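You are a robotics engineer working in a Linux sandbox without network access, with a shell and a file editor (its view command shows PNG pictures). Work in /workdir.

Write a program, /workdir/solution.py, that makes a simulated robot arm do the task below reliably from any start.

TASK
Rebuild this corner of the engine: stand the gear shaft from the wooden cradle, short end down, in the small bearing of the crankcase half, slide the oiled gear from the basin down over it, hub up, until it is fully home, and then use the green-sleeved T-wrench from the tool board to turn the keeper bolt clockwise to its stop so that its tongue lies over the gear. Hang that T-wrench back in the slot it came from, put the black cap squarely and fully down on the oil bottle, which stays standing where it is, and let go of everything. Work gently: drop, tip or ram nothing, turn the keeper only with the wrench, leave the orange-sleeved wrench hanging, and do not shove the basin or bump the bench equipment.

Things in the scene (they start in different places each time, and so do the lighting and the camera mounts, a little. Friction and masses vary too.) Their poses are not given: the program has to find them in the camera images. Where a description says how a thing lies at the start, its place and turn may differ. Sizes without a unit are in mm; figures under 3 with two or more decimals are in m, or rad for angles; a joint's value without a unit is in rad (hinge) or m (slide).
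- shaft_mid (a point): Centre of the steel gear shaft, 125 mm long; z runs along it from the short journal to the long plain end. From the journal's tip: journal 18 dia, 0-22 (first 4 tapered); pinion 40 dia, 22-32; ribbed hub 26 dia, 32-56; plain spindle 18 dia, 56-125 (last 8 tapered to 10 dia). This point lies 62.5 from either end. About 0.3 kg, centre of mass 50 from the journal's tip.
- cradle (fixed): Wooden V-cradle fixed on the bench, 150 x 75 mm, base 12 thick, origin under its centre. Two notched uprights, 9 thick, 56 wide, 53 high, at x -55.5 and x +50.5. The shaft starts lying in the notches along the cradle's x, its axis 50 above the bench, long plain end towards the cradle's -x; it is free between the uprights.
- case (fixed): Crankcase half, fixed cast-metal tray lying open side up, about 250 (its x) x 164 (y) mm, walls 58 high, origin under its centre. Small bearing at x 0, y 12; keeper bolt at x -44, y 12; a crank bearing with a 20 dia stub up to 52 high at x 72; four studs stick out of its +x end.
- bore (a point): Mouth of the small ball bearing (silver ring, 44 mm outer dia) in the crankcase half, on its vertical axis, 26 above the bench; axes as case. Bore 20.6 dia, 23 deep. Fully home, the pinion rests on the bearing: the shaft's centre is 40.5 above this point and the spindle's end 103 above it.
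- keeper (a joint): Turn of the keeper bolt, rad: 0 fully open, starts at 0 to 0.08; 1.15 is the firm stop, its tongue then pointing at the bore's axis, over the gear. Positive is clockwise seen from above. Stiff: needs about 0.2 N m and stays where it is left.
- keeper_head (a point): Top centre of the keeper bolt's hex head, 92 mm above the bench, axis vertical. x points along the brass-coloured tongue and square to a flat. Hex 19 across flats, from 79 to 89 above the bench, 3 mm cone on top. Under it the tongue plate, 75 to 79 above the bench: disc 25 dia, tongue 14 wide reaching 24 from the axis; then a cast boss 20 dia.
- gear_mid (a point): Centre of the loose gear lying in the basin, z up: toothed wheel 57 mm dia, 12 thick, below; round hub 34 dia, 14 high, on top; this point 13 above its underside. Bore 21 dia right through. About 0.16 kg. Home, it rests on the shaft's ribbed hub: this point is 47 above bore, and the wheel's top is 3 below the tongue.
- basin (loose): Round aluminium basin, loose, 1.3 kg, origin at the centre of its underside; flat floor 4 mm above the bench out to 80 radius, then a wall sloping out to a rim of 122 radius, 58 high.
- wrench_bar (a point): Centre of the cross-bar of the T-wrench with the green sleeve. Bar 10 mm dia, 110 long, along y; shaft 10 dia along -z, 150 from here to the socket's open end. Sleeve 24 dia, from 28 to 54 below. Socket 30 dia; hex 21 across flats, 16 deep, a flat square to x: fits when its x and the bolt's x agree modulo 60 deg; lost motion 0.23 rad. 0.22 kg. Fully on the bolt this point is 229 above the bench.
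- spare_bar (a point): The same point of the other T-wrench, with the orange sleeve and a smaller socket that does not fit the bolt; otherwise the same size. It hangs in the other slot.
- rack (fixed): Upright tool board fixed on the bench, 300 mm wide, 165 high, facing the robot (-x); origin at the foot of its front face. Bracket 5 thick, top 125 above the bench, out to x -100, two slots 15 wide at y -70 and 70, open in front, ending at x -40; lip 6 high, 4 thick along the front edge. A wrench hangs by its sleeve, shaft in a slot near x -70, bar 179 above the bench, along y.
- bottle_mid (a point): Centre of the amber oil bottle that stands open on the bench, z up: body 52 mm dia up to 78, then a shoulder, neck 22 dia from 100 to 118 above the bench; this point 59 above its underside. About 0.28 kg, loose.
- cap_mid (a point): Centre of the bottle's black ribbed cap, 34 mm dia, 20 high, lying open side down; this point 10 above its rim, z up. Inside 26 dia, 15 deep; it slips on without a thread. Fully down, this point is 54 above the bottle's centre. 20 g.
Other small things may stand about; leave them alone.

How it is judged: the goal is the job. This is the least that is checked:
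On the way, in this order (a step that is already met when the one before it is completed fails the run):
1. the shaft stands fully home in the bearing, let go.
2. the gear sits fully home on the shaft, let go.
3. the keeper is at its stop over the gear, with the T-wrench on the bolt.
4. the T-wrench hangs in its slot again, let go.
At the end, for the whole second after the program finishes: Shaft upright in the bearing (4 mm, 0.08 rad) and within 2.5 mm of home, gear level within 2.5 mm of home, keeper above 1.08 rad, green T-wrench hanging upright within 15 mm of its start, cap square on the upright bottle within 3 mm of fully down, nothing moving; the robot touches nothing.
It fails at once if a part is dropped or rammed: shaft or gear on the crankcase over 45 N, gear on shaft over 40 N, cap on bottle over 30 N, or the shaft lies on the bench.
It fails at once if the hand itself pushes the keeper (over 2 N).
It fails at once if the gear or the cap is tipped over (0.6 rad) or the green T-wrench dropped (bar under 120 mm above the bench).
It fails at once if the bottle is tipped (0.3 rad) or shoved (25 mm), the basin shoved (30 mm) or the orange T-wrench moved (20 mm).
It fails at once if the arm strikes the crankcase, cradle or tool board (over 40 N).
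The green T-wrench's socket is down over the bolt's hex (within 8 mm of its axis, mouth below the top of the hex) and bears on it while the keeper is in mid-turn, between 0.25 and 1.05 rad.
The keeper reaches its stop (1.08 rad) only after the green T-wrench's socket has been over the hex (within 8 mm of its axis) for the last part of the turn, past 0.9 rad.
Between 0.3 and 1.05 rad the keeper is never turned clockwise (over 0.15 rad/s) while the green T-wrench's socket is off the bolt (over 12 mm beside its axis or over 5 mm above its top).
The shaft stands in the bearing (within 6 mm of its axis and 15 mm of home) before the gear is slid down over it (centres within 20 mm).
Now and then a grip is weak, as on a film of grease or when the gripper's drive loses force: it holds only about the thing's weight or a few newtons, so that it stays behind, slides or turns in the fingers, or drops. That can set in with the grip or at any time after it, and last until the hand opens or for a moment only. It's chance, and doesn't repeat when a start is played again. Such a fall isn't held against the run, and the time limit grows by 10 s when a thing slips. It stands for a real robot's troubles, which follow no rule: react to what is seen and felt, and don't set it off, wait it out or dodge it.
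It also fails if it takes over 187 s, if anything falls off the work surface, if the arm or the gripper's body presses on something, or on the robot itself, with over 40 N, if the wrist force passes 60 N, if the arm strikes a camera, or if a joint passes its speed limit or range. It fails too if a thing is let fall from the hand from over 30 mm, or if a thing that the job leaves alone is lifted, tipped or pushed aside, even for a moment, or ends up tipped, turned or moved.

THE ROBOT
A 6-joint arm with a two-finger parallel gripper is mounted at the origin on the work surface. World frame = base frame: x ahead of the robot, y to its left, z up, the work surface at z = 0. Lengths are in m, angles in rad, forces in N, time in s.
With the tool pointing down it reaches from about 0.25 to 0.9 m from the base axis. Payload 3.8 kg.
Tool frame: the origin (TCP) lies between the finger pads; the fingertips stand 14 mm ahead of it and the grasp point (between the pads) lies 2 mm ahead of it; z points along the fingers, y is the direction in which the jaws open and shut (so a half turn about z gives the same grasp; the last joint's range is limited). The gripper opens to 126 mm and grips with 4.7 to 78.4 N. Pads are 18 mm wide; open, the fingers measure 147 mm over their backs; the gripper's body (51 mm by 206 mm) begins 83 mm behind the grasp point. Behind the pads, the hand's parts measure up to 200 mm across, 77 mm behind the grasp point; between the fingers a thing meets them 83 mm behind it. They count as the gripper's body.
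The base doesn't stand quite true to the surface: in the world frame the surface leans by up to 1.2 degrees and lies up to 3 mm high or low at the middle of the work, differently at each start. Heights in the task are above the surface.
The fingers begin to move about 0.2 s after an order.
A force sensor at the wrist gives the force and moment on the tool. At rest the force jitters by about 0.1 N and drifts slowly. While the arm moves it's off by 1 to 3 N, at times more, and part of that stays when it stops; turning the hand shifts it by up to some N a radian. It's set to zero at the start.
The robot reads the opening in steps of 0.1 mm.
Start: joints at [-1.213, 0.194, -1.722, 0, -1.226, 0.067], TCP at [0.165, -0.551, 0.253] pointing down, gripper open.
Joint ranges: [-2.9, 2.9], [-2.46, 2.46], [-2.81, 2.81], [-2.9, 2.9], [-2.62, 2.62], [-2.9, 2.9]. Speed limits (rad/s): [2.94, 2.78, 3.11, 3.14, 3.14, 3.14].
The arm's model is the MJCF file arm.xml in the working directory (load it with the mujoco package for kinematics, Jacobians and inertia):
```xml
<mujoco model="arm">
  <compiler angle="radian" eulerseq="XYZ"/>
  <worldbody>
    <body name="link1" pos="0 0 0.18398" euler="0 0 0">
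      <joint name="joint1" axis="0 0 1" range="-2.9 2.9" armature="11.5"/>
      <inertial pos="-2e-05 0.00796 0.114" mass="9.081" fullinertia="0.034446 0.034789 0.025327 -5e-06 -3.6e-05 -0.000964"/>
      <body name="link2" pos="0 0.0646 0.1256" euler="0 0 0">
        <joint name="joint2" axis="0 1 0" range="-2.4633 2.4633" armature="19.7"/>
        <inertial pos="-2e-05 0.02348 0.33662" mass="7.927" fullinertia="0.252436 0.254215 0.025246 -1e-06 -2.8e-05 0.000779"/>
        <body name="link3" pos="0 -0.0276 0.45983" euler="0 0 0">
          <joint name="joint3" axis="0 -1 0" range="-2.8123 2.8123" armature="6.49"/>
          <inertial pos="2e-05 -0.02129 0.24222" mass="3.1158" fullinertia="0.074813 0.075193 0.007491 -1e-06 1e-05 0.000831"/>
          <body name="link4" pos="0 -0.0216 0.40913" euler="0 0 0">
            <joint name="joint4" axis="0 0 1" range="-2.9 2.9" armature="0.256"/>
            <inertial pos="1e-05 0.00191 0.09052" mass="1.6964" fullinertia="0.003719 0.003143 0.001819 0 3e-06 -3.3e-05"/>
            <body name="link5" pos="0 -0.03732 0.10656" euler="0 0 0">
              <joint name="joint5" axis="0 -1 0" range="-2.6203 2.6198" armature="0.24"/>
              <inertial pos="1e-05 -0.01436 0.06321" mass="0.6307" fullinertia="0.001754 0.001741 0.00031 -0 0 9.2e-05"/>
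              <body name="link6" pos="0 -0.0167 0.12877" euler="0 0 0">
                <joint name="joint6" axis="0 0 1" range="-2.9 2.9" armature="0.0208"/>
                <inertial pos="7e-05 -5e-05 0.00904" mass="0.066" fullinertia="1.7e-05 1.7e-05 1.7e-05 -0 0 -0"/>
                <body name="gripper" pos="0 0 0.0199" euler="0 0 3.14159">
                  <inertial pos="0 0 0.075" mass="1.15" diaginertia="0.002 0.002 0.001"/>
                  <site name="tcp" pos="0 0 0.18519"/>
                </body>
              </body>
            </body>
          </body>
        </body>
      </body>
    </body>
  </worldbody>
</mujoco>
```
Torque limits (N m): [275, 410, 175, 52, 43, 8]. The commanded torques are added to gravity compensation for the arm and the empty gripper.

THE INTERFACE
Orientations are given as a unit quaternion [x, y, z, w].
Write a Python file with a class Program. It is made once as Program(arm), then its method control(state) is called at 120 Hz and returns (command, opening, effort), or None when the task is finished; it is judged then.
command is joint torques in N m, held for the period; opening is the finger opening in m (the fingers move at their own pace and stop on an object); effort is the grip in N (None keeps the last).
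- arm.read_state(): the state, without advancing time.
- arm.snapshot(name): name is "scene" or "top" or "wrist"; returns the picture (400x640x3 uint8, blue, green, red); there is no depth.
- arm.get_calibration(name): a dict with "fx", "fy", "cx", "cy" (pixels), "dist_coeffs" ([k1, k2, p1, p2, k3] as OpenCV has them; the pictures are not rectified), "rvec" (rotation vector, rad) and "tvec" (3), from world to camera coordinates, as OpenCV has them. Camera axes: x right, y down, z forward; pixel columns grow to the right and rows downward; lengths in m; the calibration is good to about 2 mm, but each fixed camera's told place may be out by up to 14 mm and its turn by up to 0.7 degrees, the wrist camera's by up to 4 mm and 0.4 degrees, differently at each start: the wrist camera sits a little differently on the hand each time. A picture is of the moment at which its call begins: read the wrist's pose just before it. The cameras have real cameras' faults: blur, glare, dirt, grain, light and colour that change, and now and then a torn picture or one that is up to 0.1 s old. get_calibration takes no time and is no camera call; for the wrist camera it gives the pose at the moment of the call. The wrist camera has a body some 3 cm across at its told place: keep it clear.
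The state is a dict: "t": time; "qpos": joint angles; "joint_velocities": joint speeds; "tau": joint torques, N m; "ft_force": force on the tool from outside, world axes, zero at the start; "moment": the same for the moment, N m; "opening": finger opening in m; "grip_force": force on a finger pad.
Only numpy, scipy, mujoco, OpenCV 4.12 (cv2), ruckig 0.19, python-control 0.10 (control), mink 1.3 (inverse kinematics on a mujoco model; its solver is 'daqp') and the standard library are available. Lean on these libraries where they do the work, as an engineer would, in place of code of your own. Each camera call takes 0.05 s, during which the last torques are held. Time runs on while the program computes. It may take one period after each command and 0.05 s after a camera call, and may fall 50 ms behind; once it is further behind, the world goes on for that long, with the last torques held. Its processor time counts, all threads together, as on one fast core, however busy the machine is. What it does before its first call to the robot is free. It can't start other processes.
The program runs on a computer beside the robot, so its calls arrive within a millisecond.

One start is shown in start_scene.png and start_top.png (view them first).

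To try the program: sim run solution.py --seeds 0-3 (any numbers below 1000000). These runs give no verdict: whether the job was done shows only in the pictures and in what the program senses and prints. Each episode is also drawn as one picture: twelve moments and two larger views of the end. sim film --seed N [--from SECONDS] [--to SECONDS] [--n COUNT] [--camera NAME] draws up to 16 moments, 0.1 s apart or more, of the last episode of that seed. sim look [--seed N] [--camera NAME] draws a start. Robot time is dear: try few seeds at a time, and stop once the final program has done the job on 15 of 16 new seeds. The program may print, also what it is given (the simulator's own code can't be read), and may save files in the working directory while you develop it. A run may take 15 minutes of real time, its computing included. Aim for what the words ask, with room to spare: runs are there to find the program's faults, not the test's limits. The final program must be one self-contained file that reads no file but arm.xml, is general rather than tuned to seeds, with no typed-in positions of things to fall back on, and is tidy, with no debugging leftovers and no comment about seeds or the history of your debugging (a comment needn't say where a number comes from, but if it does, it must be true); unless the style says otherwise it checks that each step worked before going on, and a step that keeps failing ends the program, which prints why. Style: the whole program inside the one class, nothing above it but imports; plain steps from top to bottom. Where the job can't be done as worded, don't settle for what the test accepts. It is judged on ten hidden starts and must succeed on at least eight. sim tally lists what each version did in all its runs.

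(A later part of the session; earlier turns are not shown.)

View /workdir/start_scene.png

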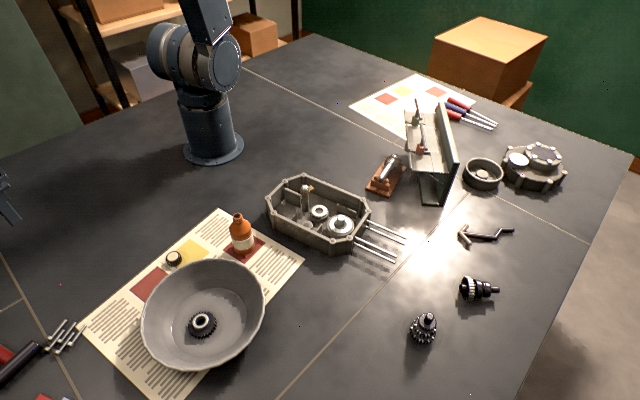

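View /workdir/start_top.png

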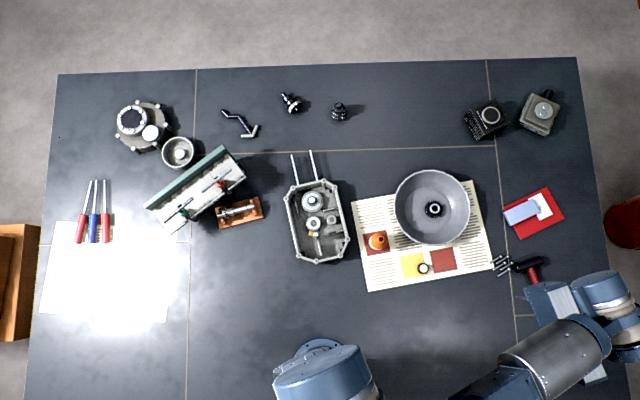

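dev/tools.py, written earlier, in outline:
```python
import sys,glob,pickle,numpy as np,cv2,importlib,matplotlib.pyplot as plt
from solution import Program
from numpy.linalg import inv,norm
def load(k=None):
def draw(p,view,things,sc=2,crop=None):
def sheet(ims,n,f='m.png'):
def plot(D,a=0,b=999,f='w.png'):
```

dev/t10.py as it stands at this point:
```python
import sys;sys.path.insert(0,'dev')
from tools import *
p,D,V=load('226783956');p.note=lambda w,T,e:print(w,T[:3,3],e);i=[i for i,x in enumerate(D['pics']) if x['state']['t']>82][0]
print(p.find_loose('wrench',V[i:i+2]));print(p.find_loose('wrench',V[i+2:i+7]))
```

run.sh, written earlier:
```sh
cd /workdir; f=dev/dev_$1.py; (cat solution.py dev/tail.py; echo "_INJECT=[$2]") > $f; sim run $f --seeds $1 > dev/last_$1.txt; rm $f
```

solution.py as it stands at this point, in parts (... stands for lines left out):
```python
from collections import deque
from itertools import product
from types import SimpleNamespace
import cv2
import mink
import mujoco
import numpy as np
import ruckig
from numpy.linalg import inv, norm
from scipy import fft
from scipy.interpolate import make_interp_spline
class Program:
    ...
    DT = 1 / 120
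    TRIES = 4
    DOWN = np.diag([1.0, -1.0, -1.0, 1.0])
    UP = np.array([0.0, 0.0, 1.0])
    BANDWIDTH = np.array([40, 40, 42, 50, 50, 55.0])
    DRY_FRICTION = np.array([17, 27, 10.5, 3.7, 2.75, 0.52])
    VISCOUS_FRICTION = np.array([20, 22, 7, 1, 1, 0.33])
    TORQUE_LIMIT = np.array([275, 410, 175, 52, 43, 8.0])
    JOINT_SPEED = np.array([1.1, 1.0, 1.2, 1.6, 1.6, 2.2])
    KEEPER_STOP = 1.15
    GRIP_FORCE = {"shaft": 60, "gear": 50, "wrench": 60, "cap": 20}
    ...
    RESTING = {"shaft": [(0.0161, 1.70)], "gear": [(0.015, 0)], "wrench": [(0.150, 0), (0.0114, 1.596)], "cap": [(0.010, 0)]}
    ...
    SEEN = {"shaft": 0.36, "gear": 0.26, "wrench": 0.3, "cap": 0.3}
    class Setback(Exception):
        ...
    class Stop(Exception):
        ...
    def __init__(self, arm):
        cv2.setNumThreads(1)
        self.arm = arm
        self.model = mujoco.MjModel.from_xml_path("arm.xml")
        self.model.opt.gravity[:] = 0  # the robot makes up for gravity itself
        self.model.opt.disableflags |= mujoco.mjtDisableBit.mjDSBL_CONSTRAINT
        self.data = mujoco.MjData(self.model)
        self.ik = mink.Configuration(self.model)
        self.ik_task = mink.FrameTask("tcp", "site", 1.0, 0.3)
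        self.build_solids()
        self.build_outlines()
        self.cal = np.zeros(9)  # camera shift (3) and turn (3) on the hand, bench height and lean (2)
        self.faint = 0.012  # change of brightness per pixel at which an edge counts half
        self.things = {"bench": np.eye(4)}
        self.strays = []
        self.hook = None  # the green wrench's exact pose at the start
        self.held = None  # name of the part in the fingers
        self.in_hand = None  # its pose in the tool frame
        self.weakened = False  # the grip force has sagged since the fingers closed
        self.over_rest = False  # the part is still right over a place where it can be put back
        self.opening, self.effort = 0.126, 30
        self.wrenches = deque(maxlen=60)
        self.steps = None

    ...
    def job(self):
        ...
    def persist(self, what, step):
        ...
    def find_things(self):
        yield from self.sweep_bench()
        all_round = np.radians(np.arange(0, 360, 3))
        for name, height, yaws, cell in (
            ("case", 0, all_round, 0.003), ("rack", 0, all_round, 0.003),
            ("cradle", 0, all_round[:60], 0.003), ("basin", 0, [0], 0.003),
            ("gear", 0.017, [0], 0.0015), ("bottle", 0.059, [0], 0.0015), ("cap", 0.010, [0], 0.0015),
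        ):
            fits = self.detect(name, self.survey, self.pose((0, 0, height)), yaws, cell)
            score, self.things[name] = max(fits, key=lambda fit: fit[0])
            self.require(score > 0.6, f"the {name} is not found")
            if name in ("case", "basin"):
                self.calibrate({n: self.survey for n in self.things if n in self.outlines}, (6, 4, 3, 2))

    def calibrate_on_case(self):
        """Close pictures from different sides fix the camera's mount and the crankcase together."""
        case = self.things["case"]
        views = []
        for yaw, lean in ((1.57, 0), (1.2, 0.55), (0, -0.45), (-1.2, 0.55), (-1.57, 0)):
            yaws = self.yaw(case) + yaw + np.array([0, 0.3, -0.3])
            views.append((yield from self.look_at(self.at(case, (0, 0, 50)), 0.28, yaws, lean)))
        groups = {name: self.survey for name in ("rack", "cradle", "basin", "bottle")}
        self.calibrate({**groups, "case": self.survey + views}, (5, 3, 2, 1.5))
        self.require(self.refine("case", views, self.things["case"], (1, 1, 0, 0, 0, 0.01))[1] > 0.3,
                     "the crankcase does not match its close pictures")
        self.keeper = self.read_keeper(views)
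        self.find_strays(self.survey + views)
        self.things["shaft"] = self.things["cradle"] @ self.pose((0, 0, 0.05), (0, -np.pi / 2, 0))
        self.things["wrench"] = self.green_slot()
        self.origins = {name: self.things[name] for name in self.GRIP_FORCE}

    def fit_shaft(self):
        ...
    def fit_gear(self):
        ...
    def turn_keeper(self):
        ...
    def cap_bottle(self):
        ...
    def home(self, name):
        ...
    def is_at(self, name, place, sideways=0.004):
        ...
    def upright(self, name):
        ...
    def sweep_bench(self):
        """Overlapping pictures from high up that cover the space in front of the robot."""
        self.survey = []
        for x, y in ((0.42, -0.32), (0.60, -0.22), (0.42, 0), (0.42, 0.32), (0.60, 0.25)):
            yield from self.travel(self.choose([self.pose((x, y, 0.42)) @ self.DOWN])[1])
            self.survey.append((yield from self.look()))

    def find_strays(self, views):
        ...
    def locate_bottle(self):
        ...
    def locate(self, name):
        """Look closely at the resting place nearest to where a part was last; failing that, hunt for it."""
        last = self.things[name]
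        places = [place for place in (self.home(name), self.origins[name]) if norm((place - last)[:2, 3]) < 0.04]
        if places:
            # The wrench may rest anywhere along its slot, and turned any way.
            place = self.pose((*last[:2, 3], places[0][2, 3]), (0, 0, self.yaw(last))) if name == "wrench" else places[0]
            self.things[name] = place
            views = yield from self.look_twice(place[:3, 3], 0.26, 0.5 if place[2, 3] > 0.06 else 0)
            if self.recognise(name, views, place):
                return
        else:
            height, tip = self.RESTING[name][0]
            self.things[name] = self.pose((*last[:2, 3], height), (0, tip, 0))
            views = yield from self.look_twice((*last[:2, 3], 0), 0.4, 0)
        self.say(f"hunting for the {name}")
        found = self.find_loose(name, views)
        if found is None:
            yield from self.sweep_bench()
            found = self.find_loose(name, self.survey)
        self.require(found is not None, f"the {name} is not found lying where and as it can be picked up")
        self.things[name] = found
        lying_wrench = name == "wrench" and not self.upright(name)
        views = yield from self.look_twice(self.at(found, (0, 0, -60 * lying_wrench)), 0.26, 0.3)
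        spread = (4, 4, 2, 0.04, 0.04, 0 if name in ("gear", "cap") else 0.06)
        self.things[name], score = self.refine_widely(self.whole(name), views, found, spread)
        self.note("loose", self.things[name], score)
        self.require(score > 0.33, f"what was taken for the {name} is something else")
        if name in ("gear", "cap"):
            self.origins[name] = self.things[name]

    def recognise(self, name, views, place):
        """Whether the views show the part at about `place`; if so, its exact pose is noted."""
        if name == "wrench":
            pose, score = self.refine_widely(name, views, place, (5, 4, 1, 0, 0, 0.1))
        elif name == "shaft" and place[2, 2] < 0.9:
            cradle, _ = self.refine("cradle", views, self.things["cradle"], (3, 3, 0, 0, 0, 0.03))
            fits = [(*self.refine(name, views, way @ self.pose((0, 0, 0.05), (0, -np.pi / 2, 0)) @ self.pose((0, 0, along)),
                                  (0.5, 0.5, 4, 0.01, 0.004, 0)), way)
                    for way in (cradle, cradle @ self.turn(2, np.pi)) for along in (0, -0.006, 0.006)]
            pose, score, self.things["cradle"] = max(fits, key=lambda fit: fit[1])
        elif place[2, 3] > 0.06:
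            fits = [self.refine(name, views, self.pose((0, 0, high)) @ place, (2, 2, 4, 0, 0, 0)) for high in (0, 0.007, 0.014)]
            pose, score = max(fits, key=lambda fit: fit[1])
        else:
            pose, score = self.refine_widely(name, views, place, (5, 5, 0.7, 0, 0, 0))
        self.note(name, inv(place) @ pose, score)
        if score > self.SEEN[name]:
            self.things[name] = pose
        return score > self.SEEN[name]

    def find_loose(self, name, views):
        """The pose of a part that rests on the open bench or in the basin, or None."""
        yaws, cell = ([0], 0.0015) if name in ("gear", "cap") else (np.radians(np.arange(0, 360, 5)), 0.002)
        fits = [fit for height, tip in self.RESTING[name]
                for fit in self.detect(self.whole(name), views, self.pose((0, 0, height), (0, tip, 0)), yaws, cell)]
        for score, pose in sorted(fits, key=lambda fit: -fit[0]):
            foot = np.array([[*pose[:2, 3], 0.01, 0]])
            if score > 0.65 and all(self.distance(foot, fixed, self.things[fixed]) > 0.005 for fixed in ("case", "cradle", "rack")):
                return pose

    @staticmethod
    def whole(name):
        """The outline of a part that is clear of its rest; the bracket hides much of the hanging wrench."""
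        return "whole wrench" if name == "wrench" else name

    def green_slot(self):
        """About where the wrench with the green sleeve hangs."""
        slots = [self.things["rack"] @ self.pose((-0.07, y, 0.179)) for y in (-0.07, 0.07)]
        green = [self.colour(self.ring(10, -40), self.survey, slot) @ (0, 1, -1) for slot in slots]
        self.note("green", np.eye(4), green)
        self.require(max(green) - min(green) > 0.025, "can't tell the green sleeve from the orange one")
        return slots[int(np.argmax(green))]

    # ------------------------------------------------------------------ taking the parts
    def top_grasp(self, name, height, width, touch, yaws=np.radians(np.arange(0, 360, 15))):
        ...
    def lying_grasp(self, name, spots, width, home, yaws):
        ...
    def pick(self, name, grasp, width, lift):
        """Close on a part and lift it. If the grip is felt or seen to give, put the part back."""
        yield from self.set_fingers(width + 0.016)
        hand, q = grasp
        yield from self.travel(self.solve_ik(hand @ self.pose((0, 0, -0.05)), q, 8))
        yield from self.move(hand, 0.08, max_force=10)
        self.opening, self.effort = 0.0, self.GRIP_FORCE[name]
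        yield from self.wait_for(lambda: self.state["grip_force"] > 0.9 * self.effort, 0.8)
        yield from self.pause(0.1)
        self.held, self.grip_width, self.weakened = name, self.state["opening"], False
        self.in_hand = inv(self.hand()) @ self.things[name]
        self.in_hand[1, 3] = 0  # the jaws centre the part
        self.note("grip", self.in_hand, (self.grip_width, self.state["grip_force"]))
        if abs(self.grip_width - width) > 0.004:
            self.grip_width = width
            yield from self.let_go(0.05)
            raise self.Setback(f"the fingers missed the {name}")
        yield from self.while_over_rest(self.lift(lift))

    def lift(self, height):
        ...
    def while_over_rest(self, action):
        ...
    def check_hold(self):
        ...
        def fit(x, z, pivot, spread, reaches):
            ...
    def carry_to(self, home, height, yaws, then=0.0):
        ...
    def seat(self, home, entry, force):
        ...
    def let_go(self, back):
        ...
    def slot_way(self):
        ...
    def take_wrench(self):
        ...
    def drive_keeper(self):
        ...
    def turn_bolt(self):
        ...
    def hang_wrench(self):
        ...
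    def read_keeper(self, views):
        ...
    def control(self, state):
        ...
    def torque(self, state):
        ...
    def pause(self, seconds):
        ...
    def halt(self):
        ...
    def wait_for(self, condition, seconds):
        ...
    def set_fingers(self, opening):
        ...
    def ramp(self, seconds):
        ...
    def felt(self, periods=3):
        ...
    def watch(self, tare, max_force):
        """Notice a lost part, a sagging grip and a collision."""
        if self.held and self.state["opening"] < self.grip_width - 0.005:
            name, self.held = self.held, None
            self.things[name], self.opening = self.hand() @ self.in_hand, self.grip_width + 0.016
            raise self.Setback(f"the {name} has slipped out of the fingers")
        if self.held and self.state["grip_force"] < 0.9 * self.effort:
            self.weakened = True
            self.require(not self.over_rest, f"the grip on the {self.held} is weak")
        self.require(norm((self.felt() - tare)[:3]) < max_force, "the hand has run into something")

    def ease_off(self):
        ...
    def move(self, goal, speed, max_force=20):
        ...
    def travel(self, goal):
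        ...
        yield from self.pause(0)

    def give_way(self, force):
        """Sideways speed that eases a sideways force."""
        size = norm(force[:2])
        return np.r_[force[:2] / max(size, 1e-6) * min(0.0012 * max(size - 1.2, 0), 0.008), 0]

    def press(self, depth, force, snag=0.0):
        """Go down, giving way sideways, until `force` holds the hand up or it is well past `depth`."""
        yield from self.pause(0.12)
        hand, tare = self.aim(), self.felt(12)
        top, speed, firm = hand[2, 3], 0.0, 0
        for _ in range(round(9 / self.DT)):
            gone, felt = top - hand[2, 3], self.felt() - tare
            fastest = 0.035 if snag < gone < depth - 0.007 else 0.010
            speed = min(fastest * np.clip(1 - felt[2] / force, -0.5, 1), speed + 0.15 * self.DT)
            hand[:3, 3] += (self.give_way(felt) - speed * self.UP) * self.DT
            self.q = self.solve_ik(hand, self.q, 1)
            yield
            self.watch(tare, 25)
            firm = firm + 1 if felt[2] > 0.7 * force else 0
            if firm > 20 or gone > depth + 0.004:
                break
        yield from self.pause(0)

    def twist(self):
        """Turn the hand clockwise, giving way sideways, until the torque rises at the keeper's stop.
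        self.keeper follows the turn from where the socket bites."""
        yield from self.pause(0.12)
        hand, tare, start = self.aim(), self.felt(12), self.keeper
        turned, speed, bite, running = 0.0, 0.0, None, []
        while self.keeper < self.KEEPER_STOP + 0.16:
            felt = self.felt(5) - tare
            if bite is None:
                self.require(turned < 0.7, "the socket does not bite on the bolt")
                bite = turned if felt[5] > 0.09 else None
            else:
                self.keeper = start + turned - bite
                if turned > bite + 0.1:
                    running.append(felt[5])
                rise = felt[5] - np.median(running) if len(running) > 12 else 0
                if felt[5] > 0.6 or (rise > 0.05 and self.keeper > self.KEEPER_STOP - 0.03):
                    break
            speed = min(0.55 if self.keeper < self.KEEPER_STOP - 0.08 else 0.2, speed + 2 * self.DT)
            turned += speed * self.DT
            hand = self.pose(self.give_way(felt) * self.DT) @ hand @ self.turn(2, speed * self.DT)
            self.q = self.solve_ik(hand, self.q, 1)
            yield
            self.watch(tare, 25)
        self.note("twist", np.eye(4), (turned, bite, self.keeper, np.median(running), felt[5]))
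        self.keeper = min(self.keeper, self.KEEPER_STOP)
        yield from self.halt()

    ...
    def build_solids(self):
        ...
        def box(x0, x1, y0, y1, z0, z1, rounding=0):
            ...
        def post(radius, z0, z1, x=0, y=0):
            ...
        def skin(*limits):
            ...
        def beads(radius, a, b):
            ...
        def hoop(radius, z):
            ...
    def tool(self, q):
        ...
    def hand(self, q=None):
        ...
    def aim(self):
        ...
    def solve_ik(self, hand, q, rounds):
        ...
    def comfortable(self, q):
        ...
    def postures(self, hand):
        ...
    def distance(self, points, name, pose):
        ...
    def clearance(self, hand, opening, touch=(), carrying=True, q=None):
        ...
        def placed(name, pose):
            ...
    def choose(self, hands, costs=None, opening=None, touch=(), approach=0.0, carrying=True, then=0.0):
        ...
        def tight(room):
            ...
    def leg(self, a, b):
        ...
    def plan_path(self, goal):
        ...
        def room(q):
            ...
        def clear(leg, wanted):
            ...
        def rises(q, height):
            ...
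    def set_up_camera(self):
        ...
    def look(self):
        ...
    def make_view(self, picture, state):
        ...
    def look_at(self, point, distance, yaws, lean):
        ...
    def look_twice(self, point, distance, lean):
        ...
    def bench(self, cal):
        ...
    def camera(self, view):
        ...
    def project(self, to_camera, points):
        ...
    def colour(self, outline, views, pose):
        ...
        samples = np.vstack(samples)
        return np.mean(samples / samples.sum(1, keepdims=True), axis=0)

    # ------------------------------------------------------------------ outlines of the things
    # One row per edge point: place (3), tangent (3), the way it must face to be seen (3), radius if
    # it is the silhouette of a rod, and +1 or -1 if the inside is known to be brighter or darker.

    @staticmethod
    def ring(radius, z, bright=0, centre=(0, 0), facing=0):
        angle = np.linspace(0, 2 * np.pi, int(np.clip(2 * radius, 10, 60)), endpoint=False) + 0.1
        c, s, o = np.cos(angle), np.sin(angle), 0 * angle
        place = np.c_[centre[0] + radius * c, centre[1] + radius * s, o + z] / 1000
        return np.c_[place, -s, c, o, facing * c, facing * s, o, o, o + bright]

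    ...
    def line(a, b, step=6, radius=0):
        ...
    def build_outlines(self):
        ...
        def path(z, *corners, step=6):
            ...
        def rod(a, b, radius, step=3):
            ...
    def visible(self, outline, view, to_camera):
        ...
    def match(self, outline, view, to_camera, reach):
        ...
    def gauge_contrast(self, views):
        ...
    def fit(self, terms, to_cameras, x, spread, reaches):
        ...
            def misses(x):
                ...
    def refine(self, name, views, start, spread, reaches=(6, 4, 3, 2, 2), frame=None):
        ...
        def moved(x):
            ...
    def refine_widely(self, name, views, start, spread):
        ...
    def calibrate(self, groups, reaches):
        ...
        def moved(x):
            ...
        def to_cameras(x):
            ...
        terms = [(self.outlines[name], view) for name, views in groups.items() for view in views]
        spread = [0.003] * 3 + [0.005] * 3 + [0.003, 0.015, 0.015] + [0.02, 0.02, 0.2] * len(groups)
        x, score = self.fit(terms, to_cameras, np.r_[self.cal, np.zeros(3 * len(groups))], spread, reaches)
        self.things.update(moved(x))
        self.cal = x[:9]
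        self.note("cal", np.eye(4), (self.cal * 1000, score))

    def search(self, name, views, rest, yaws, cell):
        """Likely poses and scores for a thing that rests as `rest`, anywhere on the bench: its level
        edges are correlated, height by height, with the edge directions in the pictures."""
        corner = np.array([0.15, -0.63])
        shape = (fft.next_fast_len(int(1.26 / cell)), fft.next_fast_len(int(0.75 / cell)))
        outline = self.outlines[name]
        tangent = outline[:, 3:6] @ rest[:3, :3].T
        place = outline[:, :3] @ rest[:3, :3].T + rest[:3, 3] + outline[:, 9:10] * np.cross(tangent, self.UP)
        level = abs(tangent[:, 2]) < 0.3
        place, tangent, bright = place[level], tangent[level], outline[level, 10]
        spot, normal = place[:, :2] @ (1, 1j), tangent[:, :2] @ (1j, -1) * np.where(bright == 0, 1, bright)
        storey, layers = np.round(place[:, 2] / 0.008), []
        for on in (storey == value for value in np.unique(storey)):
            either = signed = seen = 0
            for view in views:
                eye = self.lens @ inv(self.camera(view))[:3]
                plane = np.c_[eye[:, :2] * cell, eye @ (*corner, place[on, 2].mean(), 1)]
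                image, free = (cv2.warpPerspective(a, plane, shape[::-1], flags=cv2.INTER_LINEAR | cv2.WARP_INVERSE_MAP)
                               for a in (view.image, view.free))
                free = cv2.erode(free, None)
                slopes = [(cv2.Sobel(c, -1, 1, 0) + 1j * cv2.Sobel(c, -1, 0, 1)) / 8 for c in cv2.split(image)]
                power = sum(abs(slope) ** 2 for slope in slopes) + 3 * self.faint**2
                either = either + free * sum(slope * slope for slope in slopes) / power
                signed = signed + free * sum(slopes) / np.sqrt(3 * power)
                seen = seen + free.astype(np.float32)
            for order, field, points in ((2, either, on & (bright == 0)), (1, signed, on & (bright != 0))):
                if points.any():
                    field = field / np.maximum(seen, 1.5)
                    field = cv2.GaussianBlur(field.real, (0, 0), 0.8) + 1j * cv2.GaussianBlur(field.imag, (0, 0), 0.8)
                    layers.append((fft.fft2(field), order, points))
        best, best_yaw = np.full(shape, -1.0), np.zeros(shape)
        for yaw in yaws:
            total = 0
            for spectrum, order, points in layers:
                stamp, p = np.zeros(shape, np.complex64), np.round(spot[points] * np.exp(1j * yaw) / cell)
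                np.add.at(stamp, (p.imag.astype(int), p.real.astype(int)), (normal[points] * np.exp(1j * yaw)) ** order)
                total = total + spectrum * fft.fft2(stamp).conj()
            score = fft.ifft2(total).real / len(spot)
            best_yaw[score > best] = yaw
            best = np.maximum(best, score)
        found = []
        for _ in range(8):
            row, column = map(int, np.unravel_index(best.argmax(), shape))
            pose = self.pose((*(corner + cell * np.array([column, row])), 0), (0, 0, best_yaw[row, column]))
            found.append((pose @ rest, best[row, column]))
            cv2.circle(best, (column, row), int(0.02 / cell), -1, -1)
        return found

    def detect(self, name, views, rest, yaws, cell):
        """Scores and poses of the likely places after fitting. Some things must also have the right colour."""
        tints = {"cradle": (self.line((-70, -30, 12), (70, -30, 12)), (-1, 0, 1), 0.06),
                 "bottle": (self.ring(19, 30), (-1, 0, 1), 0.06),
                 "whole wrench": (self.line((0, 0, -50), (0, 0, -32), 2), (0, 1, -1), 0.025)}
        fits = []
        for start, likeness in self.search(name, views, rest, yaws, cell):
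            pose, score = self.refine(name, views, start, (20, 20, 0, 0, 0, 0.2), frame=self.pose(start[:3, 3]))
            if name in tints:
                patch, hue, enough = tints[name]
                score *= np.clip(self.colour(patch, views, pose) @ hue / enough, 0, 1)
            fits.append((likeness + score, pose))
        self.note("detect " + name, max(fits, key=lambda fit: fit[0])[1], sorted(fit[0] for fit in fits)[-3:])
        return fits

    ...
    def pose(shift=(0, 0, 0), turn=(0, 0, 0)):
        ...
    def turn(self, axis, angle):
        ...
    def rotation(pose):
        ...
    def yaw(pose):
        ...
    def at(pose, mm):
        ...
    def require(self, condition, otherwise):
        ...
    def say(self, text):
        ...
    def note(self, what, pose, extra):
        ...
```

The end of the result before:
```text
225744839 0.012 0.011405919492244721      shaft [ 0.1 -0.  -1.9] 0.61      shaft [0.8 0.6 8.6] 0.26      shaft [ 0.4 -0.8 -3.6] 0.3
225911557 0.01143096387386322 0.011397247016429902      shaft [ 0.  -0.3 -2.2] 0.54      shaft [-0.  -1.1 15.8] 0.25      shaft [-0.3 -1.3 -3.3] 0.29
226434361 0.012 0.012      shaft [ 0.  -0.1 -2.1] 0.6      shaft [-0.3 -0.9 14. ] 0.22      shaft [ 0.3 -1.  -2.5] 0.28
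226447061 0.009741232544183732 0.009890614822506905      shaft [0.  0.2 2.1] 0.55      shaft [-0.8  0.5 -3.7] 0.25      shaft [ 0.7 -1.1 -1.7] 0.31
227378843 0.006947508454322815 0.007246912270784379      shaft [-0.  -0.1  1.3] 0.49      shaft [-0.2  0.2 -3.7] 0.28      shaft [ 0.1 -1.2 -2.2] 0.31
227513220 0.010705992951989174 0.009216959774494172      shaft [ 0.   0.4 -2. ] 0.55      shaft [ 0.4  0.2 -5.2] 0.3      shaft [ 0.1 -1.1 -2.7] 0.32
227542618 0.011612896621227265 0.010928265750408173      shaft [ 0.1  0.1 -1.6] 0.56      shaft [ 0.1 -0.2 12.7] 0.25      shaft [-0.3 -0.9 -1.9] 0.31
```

```bash
cd /workdir && export OMP_NUM_THREADS=1 OPENBLAS_NUM_THREADS=1; python - <<'E'
s=open('solution.py').read()
def rep(a,b):
    global s
    assert s.count(a)==1,(s.count(a),a); s=s.replace(a,b)
rep('''        self.held = None  # name''','''        self.lost = set()  # parts that have got away from the fingers and have not been seen since
        self.held = None  # name''')
rep('''        yield from self.sweep_bench()
        all_round''','''        self.survey = yield from self.sweep_bench()
        all_round''')
rep('''            self.require(score > 0.6, f"the {name} is not found")
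''','''            self.require(score > 0.5, f"the {name} is not found")
            if name == "case":
                self.gauge_contrast(self.survey)
''')
rep('''        self.survey = []
        for x, y''','''        views = []
        for x, y''')
rep('''            self.survey.append((yield from self.look()))
''','''            views.append((yield from self.look()))
        return views
''')
a=s.index('        self.say(f"hunting for the {name}")');b=s.index('    def recognise(')
s=s[:a]+'''        yield from self.hunt(name, views)

    def hunt(self, name, views):
        """Find a part that is not at any of its resting places: in `views`, or else anywhere on the bench."""
        self.say(f"hunting for the {name}")
        found = self.find_loose(name, views)
        if found is None:
            found = self.find_loose(name, (yield from self.sweep_bench()))
        self.require(found is not None, f"the {name} is not found lying where and as it can be picked up")
        last, self.things[name] = self.things[name], found
        lying = not self.upright(name)
        views = yield from self.look_twice(self.at(found, (0, 0, -60 * (lying and name == "wrench"))), 0.26, 0.3)
        tilt, yaw = 0.04 * (lying or name == "gear"), 0.06 * (name in ("shaft", "wrench"))
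        pose, score = self.refine_widely(self.whole(name), views, found, (4, 4, 2, tilt, tilt, yaw))
        self.note("loose", pose, score)
        if score < 0.33:
            self.things[name] = last
            self.decoys.append(found)
            raise self.Setback(f"what was taken for the {name} is something else")
        self.things[name] = pose
        self.lost.discard(name)
        if name in ("gear", "cap"):
            self.origins[name] = pose

'''+s[b:]
rep('''        self.hook = None''','''        self.decoys = []  # poses at which something only looked like a lost part
        self.hook = None''')
rep('''        if score > self.SEEN[name]:
            self.things[name] = pose
        return score > self.SEEN[name]
''','''        seen = score > self.SEEN[name] * (1 if name in self.lost else 0.75)
        if seen:
            self.things[name] = pose
            self.lost.discard(name)
        return seen
''')
a=s.index('    def find_loose(');b=s.index('    @staticmethod\n    def whole')
s=s[:a]+'''    def find_loose(self, name, views):
        """The pose of a part that rests on the open bench or in the basin, or None. A lost part is
        likelier near where it was lost, and is not something that the first survey shows as well."""
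        yaws, cell = ([0], 0.0015) if name in ("gear", "cap") else (np.radians(np.arange(0, 360, 5)), 0.002)
        best = 0.55, None
        for height, tip in self.RESTING[name]:
            for score, pose in self.detect(self.whole(name), views, self.pose((0, 0, height), (0, tip, 0)), yaws, cell, 16):
                foot = np.array([[*pose[:2, 3], 0.01, 0]])
                if any(self.distance(foot, fixed, self.things[fixed]) < 0.005 for fixed in ("case", "cradle", "rack")):
                    continue
                if name in self.lost and score > best[0]:
                    _, before = self.refine(self.whole(name), self.survey, pose, (1, 1, 1, 0, 0, 0), (2, 1.5))
                    score -= 1.5 * max(before - 0.15, 0) + 0.2 * norm((pose - self.things[name])[:2, 3])
                self.note("detect cand", pose, score)
                if score > best[0] and all(norm((pose - decoy)[:2, 3]) > 0.03 for decoy in self.decoys):
                    best = score, pose
        return best[1]

'''+s[b:]
rep('''            self.grip_width = width
''','''            self.grip_width = width
            self.lost.add(name)
''')
rep('''            name, self.held = self.held, None
''','''            name, self.held = self.held, None
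            self.lost.add(name)
''')
rep("def search(self, name, views, rest, yaws, cell):","def search(self, name, views, rest, yaws, cell, count):")
rep("        for _ in range(8):\n            row","        for _ in range(count):\n            row")
rep("def detect(self, name, views, rest, yaws, cell):","def detect(self, name, views, rest, yaws, cell, count=8):")
rep("in self.search(name, views, rest, yaws, cell):","in self.search(name, views, rest, yaws, cell, count):")
a=s.index('    def press(');b=s.index('    def twist(')
s=s[:a]+'''    def press(self, depth, force, snag=0.0):
        """Go down, giving way sideways, until `force` holds the hand up or it is well past `depth`.
        Held up within the first `snag` of the way, feel for the opening in a small spiral."""
        yield from self.pause(0.12)
        hand, tare = self.aim(), self.felt(12)
        top, speed, firm, angle = hand[2, 3], 0.0, 0, 0.0
        for _ in range(round(9 / self.DT)):
            gone, felt = top - hand[2, 3], self.felt() - tare
            early = gone < min(snag, depth - 0.006) and angle < 4 * np.pi
            fastest = 0.035 if snag < gone < depth - 0.008 else 0.010
            wanted = fastest * np.clip(1 - felt[2] / (0.6 * force if early else force), -0.5, 1)
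            speed = np.clip(wanted, speed - (0.3 + 0.3 * abs(felt[2])) * self.DT, speed + 0.15 * self.DT)
            hand[:3, 3] += (self.give_way(felt) - speed * self.UP) * self.DT
            if early and felt[2] > 0.4 * force:
                step = 9 * self.DT
                shift = 1.5e-4 * (1 + 1j * angle) * np.exp(1j * angle) * step
                hand[:2, 3] += shift.real, shift.imag
                angle += step
            self.q = self.solve_ik(hand, self.q, 1)
            yield
            self.watch(tare, 25)
            firm = firm + 1 if felt[2] > 0.7 * force and not early else 0
            if firm > 20 or gone > depth + 0.004:
                break
        yield from self.pause(0)

'''+s[b:]
open('solution.py','w').write(s)
E
cat > dev/t10.py <<'E'
import sys;sys.path.insert(0,'dev')
from tools import *
import time
for k,n,t in (('226783956','wrench',82),('227542618','wrench',72),('227372035','shaft',34),('226868740','gear',67.5)):
    p,D,V=load(k);p.gauge_contrast(V[:5]);p.lost={n};i=[i for i,x in enumerate(D['pics']) if x['state']['t']>t][0];p.things[n]=D['pics'][i]['things'][n];print(k,n,p.things[n][:3,3],D['things'][n][:3,3])
    for v in (V[i:i+2],V[i+2:i+7]):
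        L=[];p.note=lambda w,T,e:L.append((round(e,2),(T[:3,3]*1e3).round().tolist())) if 'cand' in w else 0
        t0=time.time();r=p.find_loose(n,v);print('  ',None if r is None else r[:3,3],'%.1fs'%(time.time()-t0),sorted(L)[::-1][:4])
E
python dev/t10.py
```

```text
226783956 wrench [0.52  0.243 0.   ] [0.52  0.243 0.   ]
   [0.518 0.243 0.15 ] 6.0s [(0.7, [518.0, 243.0, 150.0]), (0.36, [511.0, 239.0, 11.0]), (0.31, [495.0, 349.0, 11.0]), (0.3, [598.0, 289.0, 150.0])]
   [0.518 0.244 0.15 ] 7.7s [(0.8, [518.0, 244.0, 150.0]), (0.38, [447.0, -538.0, 11.0]), (0.38, [398.0, -545.0, 11.0]), (0.37, [719.0, 158.0, 11.0])]
227542618 wrench [0.52  0.244 0.15 ] [0.52  0.244 0.15 ]
   None 5.8s [(0.48, [521.0, 245.0, 150.0]), (0.38, [511.0, 268.0, 11.0]), (0.35, [524.0, 252.0, 11.0]), (0.34, [535.0, -55.0, 11.0])]
   [0.52  0.245 0.15 ] 7.7s [(0.79, [520.0, 245.0, 150.0]), (0.39, [719.0, 158.0, 11.0]), (0.39, [447.0, -538.0, 11.0]), (0.38, [355.0, 483.0, 11.0])]
227372035 shaft [0.525 0.122 0.016] [0.525 0.122 0.016]
   None 3.3s [(0.53, [664.0, 190.0, 16.0])]
   None 4.1s [(0.37, [365.0, -275.0, 16.0]), (0.34, [582.0, -483.0, 16.0]), (0.34, [571.0, -408.0, 16.0]), (0.34, [290.0, -387.0, 16.0])]
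226868740 gear [ 0.633 -0.063  0.   ] [ 0.633 -0.063  0.   ]
   None 0.6s [(0.44, [834.0, -88.0, 15.0]), (0.37, [845.0, 47.0, 15.0]), (0.33, [552.0, -22.0, 15.0]), (0.32, [687.0, 15.0, 15.0])]
   [ 0.645 -0.286  0.015] 0.9s [(0.8, [645.0, -286.0, 15.0]), (0.6, [333.0, -581.0, 15.0]), (0.56, [374.0, -281.0, 15.0]), (0.49, [788.0, 226.0, 15.0])]
```

```bash
cd /workdir && (bash dev/run.sh 20 "('shaft',3.4,.5,'drop')" & bash dev/run.sh 21 "('wrench',4.7,.5,'drop')" & bash dev/run.sh 18 "('cap',2.3,.5,'drop')" & bash dev/run.sh 22-23 "" & wait); for s in 18 20 21 22-23; do echo == $s; grep -v "detect\|cal \[\|stray\|green" dev/last_$s.txt; done
```

```text
== 18
seed 18: ran (150.35 s, 8.75 s of it while the program computed)
  peaks (forces smoothed over 0.04 s; joint_speed as a share of its limit): {'wrist_N': 6.2, 'joint_speed': 0.7}
  printed:
       0.0 s  find the things
       5.9 s  calibrate on the crankcase
      17.2 s      keeper [0.1 0.1 0. ] [0.0, 0.0, 1.074] (0.817 0.076)
      17.2 s  stand the shaft in the bearing
      20.2 s      shaft [ 0.  -0.1  1.3] [0.0, 0.0, -0.0] 0.505
      27.0 s      grip [12.7  0.  14.4] [-2.259, -0.955, 1.264] (0.017 59.998)
      28.3 s      hold [ 0.7 -0.  -1.3] [-0.0, -0.037, -0.0] (0.529 0.537 False)
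      31.5 s      hold [0.4 0.1 0.3] [-0.0, -0.015, -0.0] (0.545 0.561 False)
      35.7 s      seat [0.1 0.4 0.6] [0.001, 0.001, -1.31] [-0.  0.  0.]
      42.3 s      shaft [0.3 0.4 1. ] [0.0, 0.0, 0.0] 0.507
      42.3 s  slide the gear home
      45.3 s      gear [2.9 0.7 0.1] [0.0, 0.0, 0.0] 0.637
      48.2 s      grip [-0.2  0.  15.6] [-2.221, 2.222, -0.0] (0.032 50.000)
      49.7 s      hold [ 0.9  0.  -1.4] [0.0, 0.009, -0.0] (0.461 0.513 False)
      53.0 s      hold [ 0.5 -0.  -0.8] [0.0, -0.01, -0.0] (0.417 0.436 False)
      58.1 s      seat [ 0.   0.  -0.2] [0.0, -0.0, 1.57] [-0.  0.  0.]
      62.9 s      gear [ 0.4 -0.3  0.1] [0.0, 0.0, 0.0] 0.391
      62.9 s  turn the keeper and hang up the wrench
      65.6 s      wrench [ 1.9 -0.3  0.2] [0.0, 0.0, 0.012] 0.704
      69.2 s      grip [-0.2  0.  -5.9] [2.222, 2.22, 0.0] (0.009 60.000)
      70.6 s      hold [-0.1 -0.1 -0.1] [0.0, -0.012, -0.0] (0.402 0.403 False)
      75.1 s      hold [-0.4 -0.1 -0.3] [-0.0, -0.003, -0.0] (0.514 0.522 False)
      78.5 s      seat [-0.1 -0.2  0.3] [-0.0, 0.0, -1.047] [-0. -0.  0.]
      82.5 s      twist [0. 0. 0.] [0.0, 0.0, 0.0] (1.443 0.298 1.221 0.204 0.254)
      85.5 s      hold [-0.5 -0.1 -0.3] [-0.0, -0.001, 0.0] (0.555 0.571 False)
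      87.3 s      hold [-0.5  0.  -0.4] [-0.0, 0.004, -0.0] (0.409 0.424 False)
      92.3 s      hung [-0.   0.2  0. ] [0.001, 0.0, -0.001] 0
      94.1 s      wrench [-0.1  0.3 -0.2] [0.0, 0.0, -0.002] 0.717
      97.1 s      keeper [ 0.1 -0.   0. ] [0.0, 0.0, -0.009] (0.948 1.159)
      97.1 s  cap the bottle
      99.7 s      bottle [ 0.2 -0.1 -0.5] [0.0, 0.0, 0.0] 0.558
     102.3 s      cap [2.8 0.8 0.1] [0.0, 0.0, 0.0] 0.800
     105.5 s      grip [-0.1  0.   8.1] [-3.033, 0.815, 0.0] (0.034 20.000)
     106.6 s      hold [-0.  -0.1 -0.7] [0.0, -0.002, -0.0] (0.697 0.717 False)
     108.6 s  setback: the cap has slipped out of the fingers
     109.0 s  cap the bottle
     111.2 s      bottle [-0.1 -0.1 -0.6] [0.0, 0.0, 0.0] 0.627
     113.6 s      cap [-0.6 -1.2 -0.5] [0.0, 0.0, 0.0] 0.165
     113.6 s  hunting for the cap
     120.3 s  setback: the cap is not found lying where and as it can be picked up
     121.1 s  cap the bottle
     123.9 s      bottle [ 0.   0.1 -0.6] [0.0, 0.0, 0.0] 0.653
     127.9 s      cap [0.3 0.5 5.9] [0.0, 0.0, 0.0] 0.163
     127.9 s  hunting for the cap
     134.3 s  setback: the cap is not found lying where and as it can be picked up
     135.2 s  cap the bottle
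     137.9 s      bottle [-0.  -0.  -0.5] [0.0, 0.0, 0.0] 0.671
     141.8 s      cap [0.3 0.4 6.3] [0.0, 0.0, 0.0] 0.166
     141.8 s  hunting for the cap
     148.2 s  setback: the cap is not found lying where and as it can be picked up
     149.1 s  STOP could not cap the bottle: the cap is not found lying where and as it can be picked up
    saved /workdir/data/r_228153623.pkl
seed 18 drawn, picture: /workdir/pics/film_45_18.png
1 run
== 20
seed 20: ran (73.0 s, 16.22 s of it while the program computed)
  peaks (forces smoothed over 0.04 s; joint_speed as a share of its limit): {'wrist_N': 3.76, 'joint_speed': 0.7}
  printed:
       0.0 s  find the things
       5.9 s  calibrate on the crankcase
      17.9 s      keeper [0.1 0.2 0. ] [0.0, 0.0, 1.116] (0.787 0.034)
      17.9 s  stand the shaft in the bearing
      22.1 s      shaft [-0.  -0.2 -0.1] [0.003, 0.0, 0.0] 0.554
      28.2 s      grip [14.4  0.  10.7] [-2.02, -0.854, 1.521] (0.017 59.998)
      29.5 s      hold [ 0.2  0.  -1.8] [-0.0, -0.041, 0.0] (0.554 0.596 False)
      32.4 s  setback: the shaft has slipped out of the fingers
      32.9 s  stand the shaft in the bearing
      35.6 s  hunting for the shaft
      43.5 s  setback: the shaft is not found lying where and as it can be picked up
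      45.5 s  stand the shaft in the bearing
      48.0 s  hunting for the shaft
      56.1 s  setback: the shaft is not found lying where and as it can be picked up
      58.6 s  stand the shaft in the bearing
      61.0 s  hunting for the shaft
      69.4 s  setback: the shaft is not found lying where and as it can be picked up
      71.7 s  STOP could not stand the shaft in the bearing: the shaft is not found lying where and as it can be picked up
    saved /workdir/data/r_228014206.pkl
seed 20 drawn, picture: /workdir/pics/film_46_20.png
1 run
== 21
seed 21: ran (123.42 s, 25.97 s of it while the program computed)
  peaks (forces smoothed over 0.04 s; joint_speed as a share of its limit): {'wrist_N': 5.98, 'joint_speed': 0.7}
  printed:
       0.0 s  find the things
       5.9 s  calibrate on the crankcase
      17.1 s      keeper [-0.   0.1  0. ] [0.0, 0.0, 1.097] (0.864 0.053)
      17.1 s  stand the shaft in the bearing
      20.9 s      shaft [ 0.   0.2 -0.3] [0.001, 0.0, 0.0] 0.591
      26.2 s      grip [22.2  0.   6.4] [-2.319, -0.41, 1.746] (0.017 60.000)
      27.5 s      hold [-0.  -0.1 -1.1] [0.0, 0.001, -0.0] (0.596 0.595 False)
      30.6 s      hold [ 0.1  0.  -0.6] [-0.0, -0.006, 0.0] (0.540 0.545 False)
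      34.8 s      seat [ 0.2 -0.2  0.4] [0.001, 0.001, 0.262] [-0. -0.  0.]
      40.7 s      shaft [0.5 0.  0.7] [0.0, 0.0, 0.0] 0.553
      40.7 s  slide the gear home
      43.4 s      gear [-1.2 -0.5  0.2] [0.0, 0.0, 0.0] 0.693
      46.4 s      grip [-0.1  0.  15.6] [-2.492, -1.913, -0.001] (0.033 50.000)
      47.9 s      hold [ 0.7  0.  -1.4] [-0.0, -0.011, -0.0] (0.492 0.521 False)
      51.4 s      hold [ 0.5  0.  -0.7] [0.0, 0.01, 0.0] (0.476 0.489 False)
      56.5 s      seat [-0.   0.3  0.4] [0.001, 0.001, -1.308] [-0.  0.  0.]
      61.0 s      gear [-0.5  0.5 -0.4] [0.0, 0.0, 0.0] 0.465
      61.0 s  turn the keeper and hang up the wrench
      64.3 s      wrench [ 0.5 -0.3  0. ] [0.0, 0.0, 0.023] 0.691
      67.7 s      grip [-0.1  0.  -5.9] [-2.221, 2.222, -0.0] (0.009 60.000)
      69.1 s      hold [-0.3 -0.1 -0.3] [0.0, -0.008, 0.0] (0.453 0.459 False)
      73.2 s  setback: the wrench has slipped out of the fingers
      73.6 s  turn the keeper and hang up the wrench
      75.9 s  hunting for the wrench
      85.9 s  setback: the wrench is not found lying where and as it can be picked up
      90.4 s  turn the keeper and hang up the wrench
      93.0 s  hunting for the wrench
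     102.8 s  setback: the wrench is not found lying where and as it can be picked up
     106.2 s  turn the keeper and hang up the wrench
     108.7 s  hunting for the wrench
     118.0 s  setback: the wrench is not found lying where and as it can be picked up
     122.1 s  STOP could not turn the keeper and hang up the wrench: the wrench is not found lying where and as it can be picked up
    saved /workdir/data/r_228116991.pkl
seed 21 drawn, picture: /workdir/pics/film_47_21.png
1 run
== 22-23
seed 22: ran (135.67 s, 5.79 s of it while the program computed)
  peaks (forces smoothed over 0.04 s; joint_speed as a share of its limit): {'wrist_N': 7.16, 'joint_speed': 0.7}
  printed:
       0.0 s  find the things
       5.9 s  calibrate on the crankcase
      17.1 s      keeper [0.1 0.1 0. ] [0.0, 0.0, 1.111] (0.835 0.039)
      17.1 s  stand the shaft in the bearing
      20.8 s      shaft [-0.   0.  -0.1] [0.0, 0.0, -0.0] 0.539
      26.9 s      grip [17.6  0.  14.9] [-2.848, 0.0, 1.325] (0.017 60.000)
      28.2 s      hold [ 0.6  0.  -1. ] [0.0, -0.034, 0.0] (0.541 0.538 False)
      33.4 s      hold [ 0.5 -0.2  5.4] [-0.0, -0.022, -0.0] (0.504 0.558 False)
      37.6 s      seat [-0.1 -0.1  0.2] [0.0, -0.0, -3.141] [ 0.  0. -0.]
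      43.7 s      shaft [-0.4 -0.5  5.3] [0.0, 0.0, 0.0] 0.564
      43.7 s  setback: the shaft does not stand home in the bearing
      44.1 s  stand the shaft in the bearing
      46.0 s      shaft [-0.4 -0.4  5.2] [0.0, 0.0, 0.0] 0.569
      49.5 s      grip [ 0.1  0.  40. ] [3.034, -0.812, -0.0] (0.017 60.000)
      50.8 s      hold [-0.6 -0.1  5.4] [-0.0, 0.001, 0.0] (0.557 0.612 False)
      52.0 s      hold [-0.7 -0.1  5.6] [0.0, 0.002, 0.0] (0.562 0.621 False)
      55.7 s      seat [0.1 0.  5.1] [-0.0, -0.0, 0.001] [-0.  0.  0.]
      60.8 s      shaft [-0.2  0.3  1.5] [0.0, 0.0, 0.0] 0.569
      60.8 s  slide the gear home
      63.5 s      gear [1.2 0.6 0.2] [0.0, 0.0, 0.0] 0.688
      66.5 s      grip [ 0.   0.  15.6] [3.034, -0.812, 0.0] (0.033 50.001)
      68.0 s      hold [ 0.7 -0.  -0.9] [0.0, 0.006, 0.0] (0.528 0.552 False)
      71.0 s      hold [ 0.8 -0.1 -0.9] [0.0, 0.009, 0.0] (0.456 0.491 False)
      76.1 s      seat [-0.   0.1  0. ] [0.0, 0.0, 0.523] [-0. -0.  0.]
      80.8 s      gear [-0.3 -0.4 -0. ] [0.0, 0.0, 0.0] 0.399
      80.8 s  turn the keeper and hang up the wrench
      83.4 s      wrench [ 1.  -0.4 -0.2] [0.0, 0.0, 0.004] 0.672
      86.9 s      grip [-0.2  0.  -5.9] [2.221, 2.222, 0.001] (0.009 60.000)
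      88.2 s      hold [-0.3 -0.1 -0.3] [-0.0, -0.011, 0.0] (0.441 0.499 False)
      92.5 s      hold [-2.5 -0.2  4.7] [-0.0, 0.005, 0.0] (0.566 0.583 False)
      96.0 s      seat [ 0.2  0.1 -0. ] [0.0, -0.0, -1.048] [ 0. -0.  0.]
     100.0 s      twist [0. 0. 0.] [0.0, 0.0, 0.0] (1.473 0.289 1.224 0.213 0.264)
     103.0 s      hold [-1.2 -0.1 -0.9] [-0.0, 0.008, 0.0] (0.561 0.564 False)
     104.5 s      hold [-2.4 -0.2  4.3] [-0.0, 0.005, -0.0] (0.553 0.575 False)
     109.5 s      hung [ 0. -0. -0.] [-0.0, -0.0, 0.001] 0
     111.3 s      wrench [ 0.1 -0.  -0.2] [0.0, 0.0, 0.001] 0.723
     114.5 s      keeper [ 0.2 -0.   0. ] [0.0, 0.0, -0.01] (0.877 1.160)
     114.5 s  cap the bottle
     117.1 s      bottle [ 0.3 -0.2 -0.5] [0.0, 0.0, 0.0] 0.561
     119.6 s      cap [1.1 0.3 0. ] [0.0, 0.0, 0.0] 0.781
     122.7 s      grip [-0.1  0.   8. ] [3.141, -0.0, 0.0] (0.034 20.000)
     123.8 s      hold [ 0.2 -0.1 -0.1] [0.0, 0.071, -0.0] (0.673 0.727 False)
     126.3 s      hold [ 0.4 -0.1 -0.5] [-0.0, 0.065, -0.0] (0.640 0.683 False)
     129.7 s      seat [ 0.  -0.1  0.5] [-0.0, 0.0, 0.698] [-0. -0.  0.]
     133.9 s      cap [0.1 0.2 0.3] [0.0, 0.0, 0.0] 0.673
     134.4 s  finished
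    saved /workdir/data/r_228141177.pkl
seed 23: ran (115.56 s, 4.97 s of it while the program computed)
  peaks (forces smoothed over 0.04 s; joint_speed as a share of its limit): {'wrist_N': 8.89, 'joint_speed': 0.7}
  printed:
       0.0 s  find the things
       5.9 s  calibrate on the crankcase
      16.4 s      keeper [0.1 0.2 0. ] [0.0, 0.0, 1.102] (0.821 0.048)
      16.4 s  stand the shaft in the bearing
      19.3 s      shaft [-0.   0.3  0.2] [-0.0, 0.0, -0.0] 0.640
      25.1 s      grip [17.6  0.  14.9] [-2.848, 0.0, 1.325] (0.017 60.000)
      26.5 s      hold [ 0.5 -0.  -1. ] [-0.0, -0.031, 0.0] (0.575 0.608 False)
      30.4 s      hold [ 0.4 -0.1 -0.6] [0.0, -0.019, 0.0] (0.534 0.563 False)
      34.6 s      seat [ 0.  -0.2  0.3] [0.001, 0.001, 0.264] [-0. -0.  0.]
      39.3 s      shaft [-0.1  0.1  0.4] [0.0, 0.0, 0.0] 0.606
      39.3 s  slide the gear home
      41.8 s      gear [1.5 0.4 0.4] [0.0, 0.0, 0.0] 0.702
      44.9 s      grip [-0.1  0.  15.6] [3.141, 0.001, 0.0] (0.033 50.000)
      46.4 s      hold [ 0.7 -0.1 -1.4] [-0.0, -0.012, -0.0] (0.525 0.564 False)
      49.6 s      hold [ 0.8 -0.  -1.5] [-0.0, 0.003, 0.0] (0.457 0.511 False)
      54.8 s      seat [ 0.   0.2 -0.1] [0.001, -0.0, 0.0] [-0.  0.  0.]
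      59.3 s      gear [-0.3  0.5 -0.4] [0.0, 0.0, 0.0] 0.433
      59.3 s  turn the keeper and hang up the wrench
      62.8 s      wrench [ 2.4  0.1 -0.2] [0.0, 0.0, -0.059] 0.693
      66.4 s      grip [-0.3  0.  -5.9] [2.222, 2.22, 0.001] (0.009 60.000)
      67.8 s      hold [-0.5 -0.1  0.1] [-0.0, -0.009, -0.0] (0.432 0.435 False)
      72.5 s      hold [-0.8 -0.1 -0. ] [0.0, -0.003, -0.0] (0.640 0.674 False)
      75.9 s      seat [0.  0.  0.3] [0.0, 0.0, -1.047] [-0. -0.  0.]
      79.9 s      twist [0. 0. 0.] [0.0, 0.0, 0.0] (1.474 0.293 1.228 0.224 0.283)
      82.9 s      hold [ 0.1 -0.2 -1.3] [-0.0, -0.001, -0.0] (0.541 0.570 False)
      84.9 s      hold [-0.9 -0.  -0.2] [-0.0, 0.0, 0.0] (0.554 0.611 False)
      90.0 s      hung [-0.   0.2 -0. ] [0.0, 0.0, -0.001] 0
      91.7 s      wrench [ 0.  -0.3 -0.2] [0.0, 0.0, 0.0] 0.734
      94.6 s      keeper [ 0.2 -0.   0. ] [0.0, 0.0, -0.007] (0.921 1.157)
      94.6 s  cap the bottle
      97.1 s      bottle [ 0.  -0.1 -0.6] [0.0, 0.0, 0.0] 0.645
      99.7 s      cap [1.3 0.5 0.2] [0.0, 0.0, 0.0] 0.738
     102.7 s      grip [-0.3  0.   8. ] [2.222, 2.221, 0.001] (0.034 19.999)
     103.8 s      hold [-0.1 -0.1 -0.7] [0.0, -0.004, -0.0] (0.696 0.715 False)
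     106.3 s      hold [-0.1 -0.1  0.1] [-0.0, 0.012, -0.0] (0.651 0.657 False)
     109.5 s      seat [0.1 0.2 0.4] [0.0, -0.0, 0.349] [ 0. -0.  0.]
     113.8 s      cap [0.  0.4 0.6] [0.0, 0.0, 0.0] 0.621
     114.3 s  finished
    saved /workdir/data/r_228093234.pkl
seed 22 drawn, picture: /workdir/pics/film_49_22.png
seed 23 drawn, picture: /workdir/pics/film_49_23.png
2 run
```

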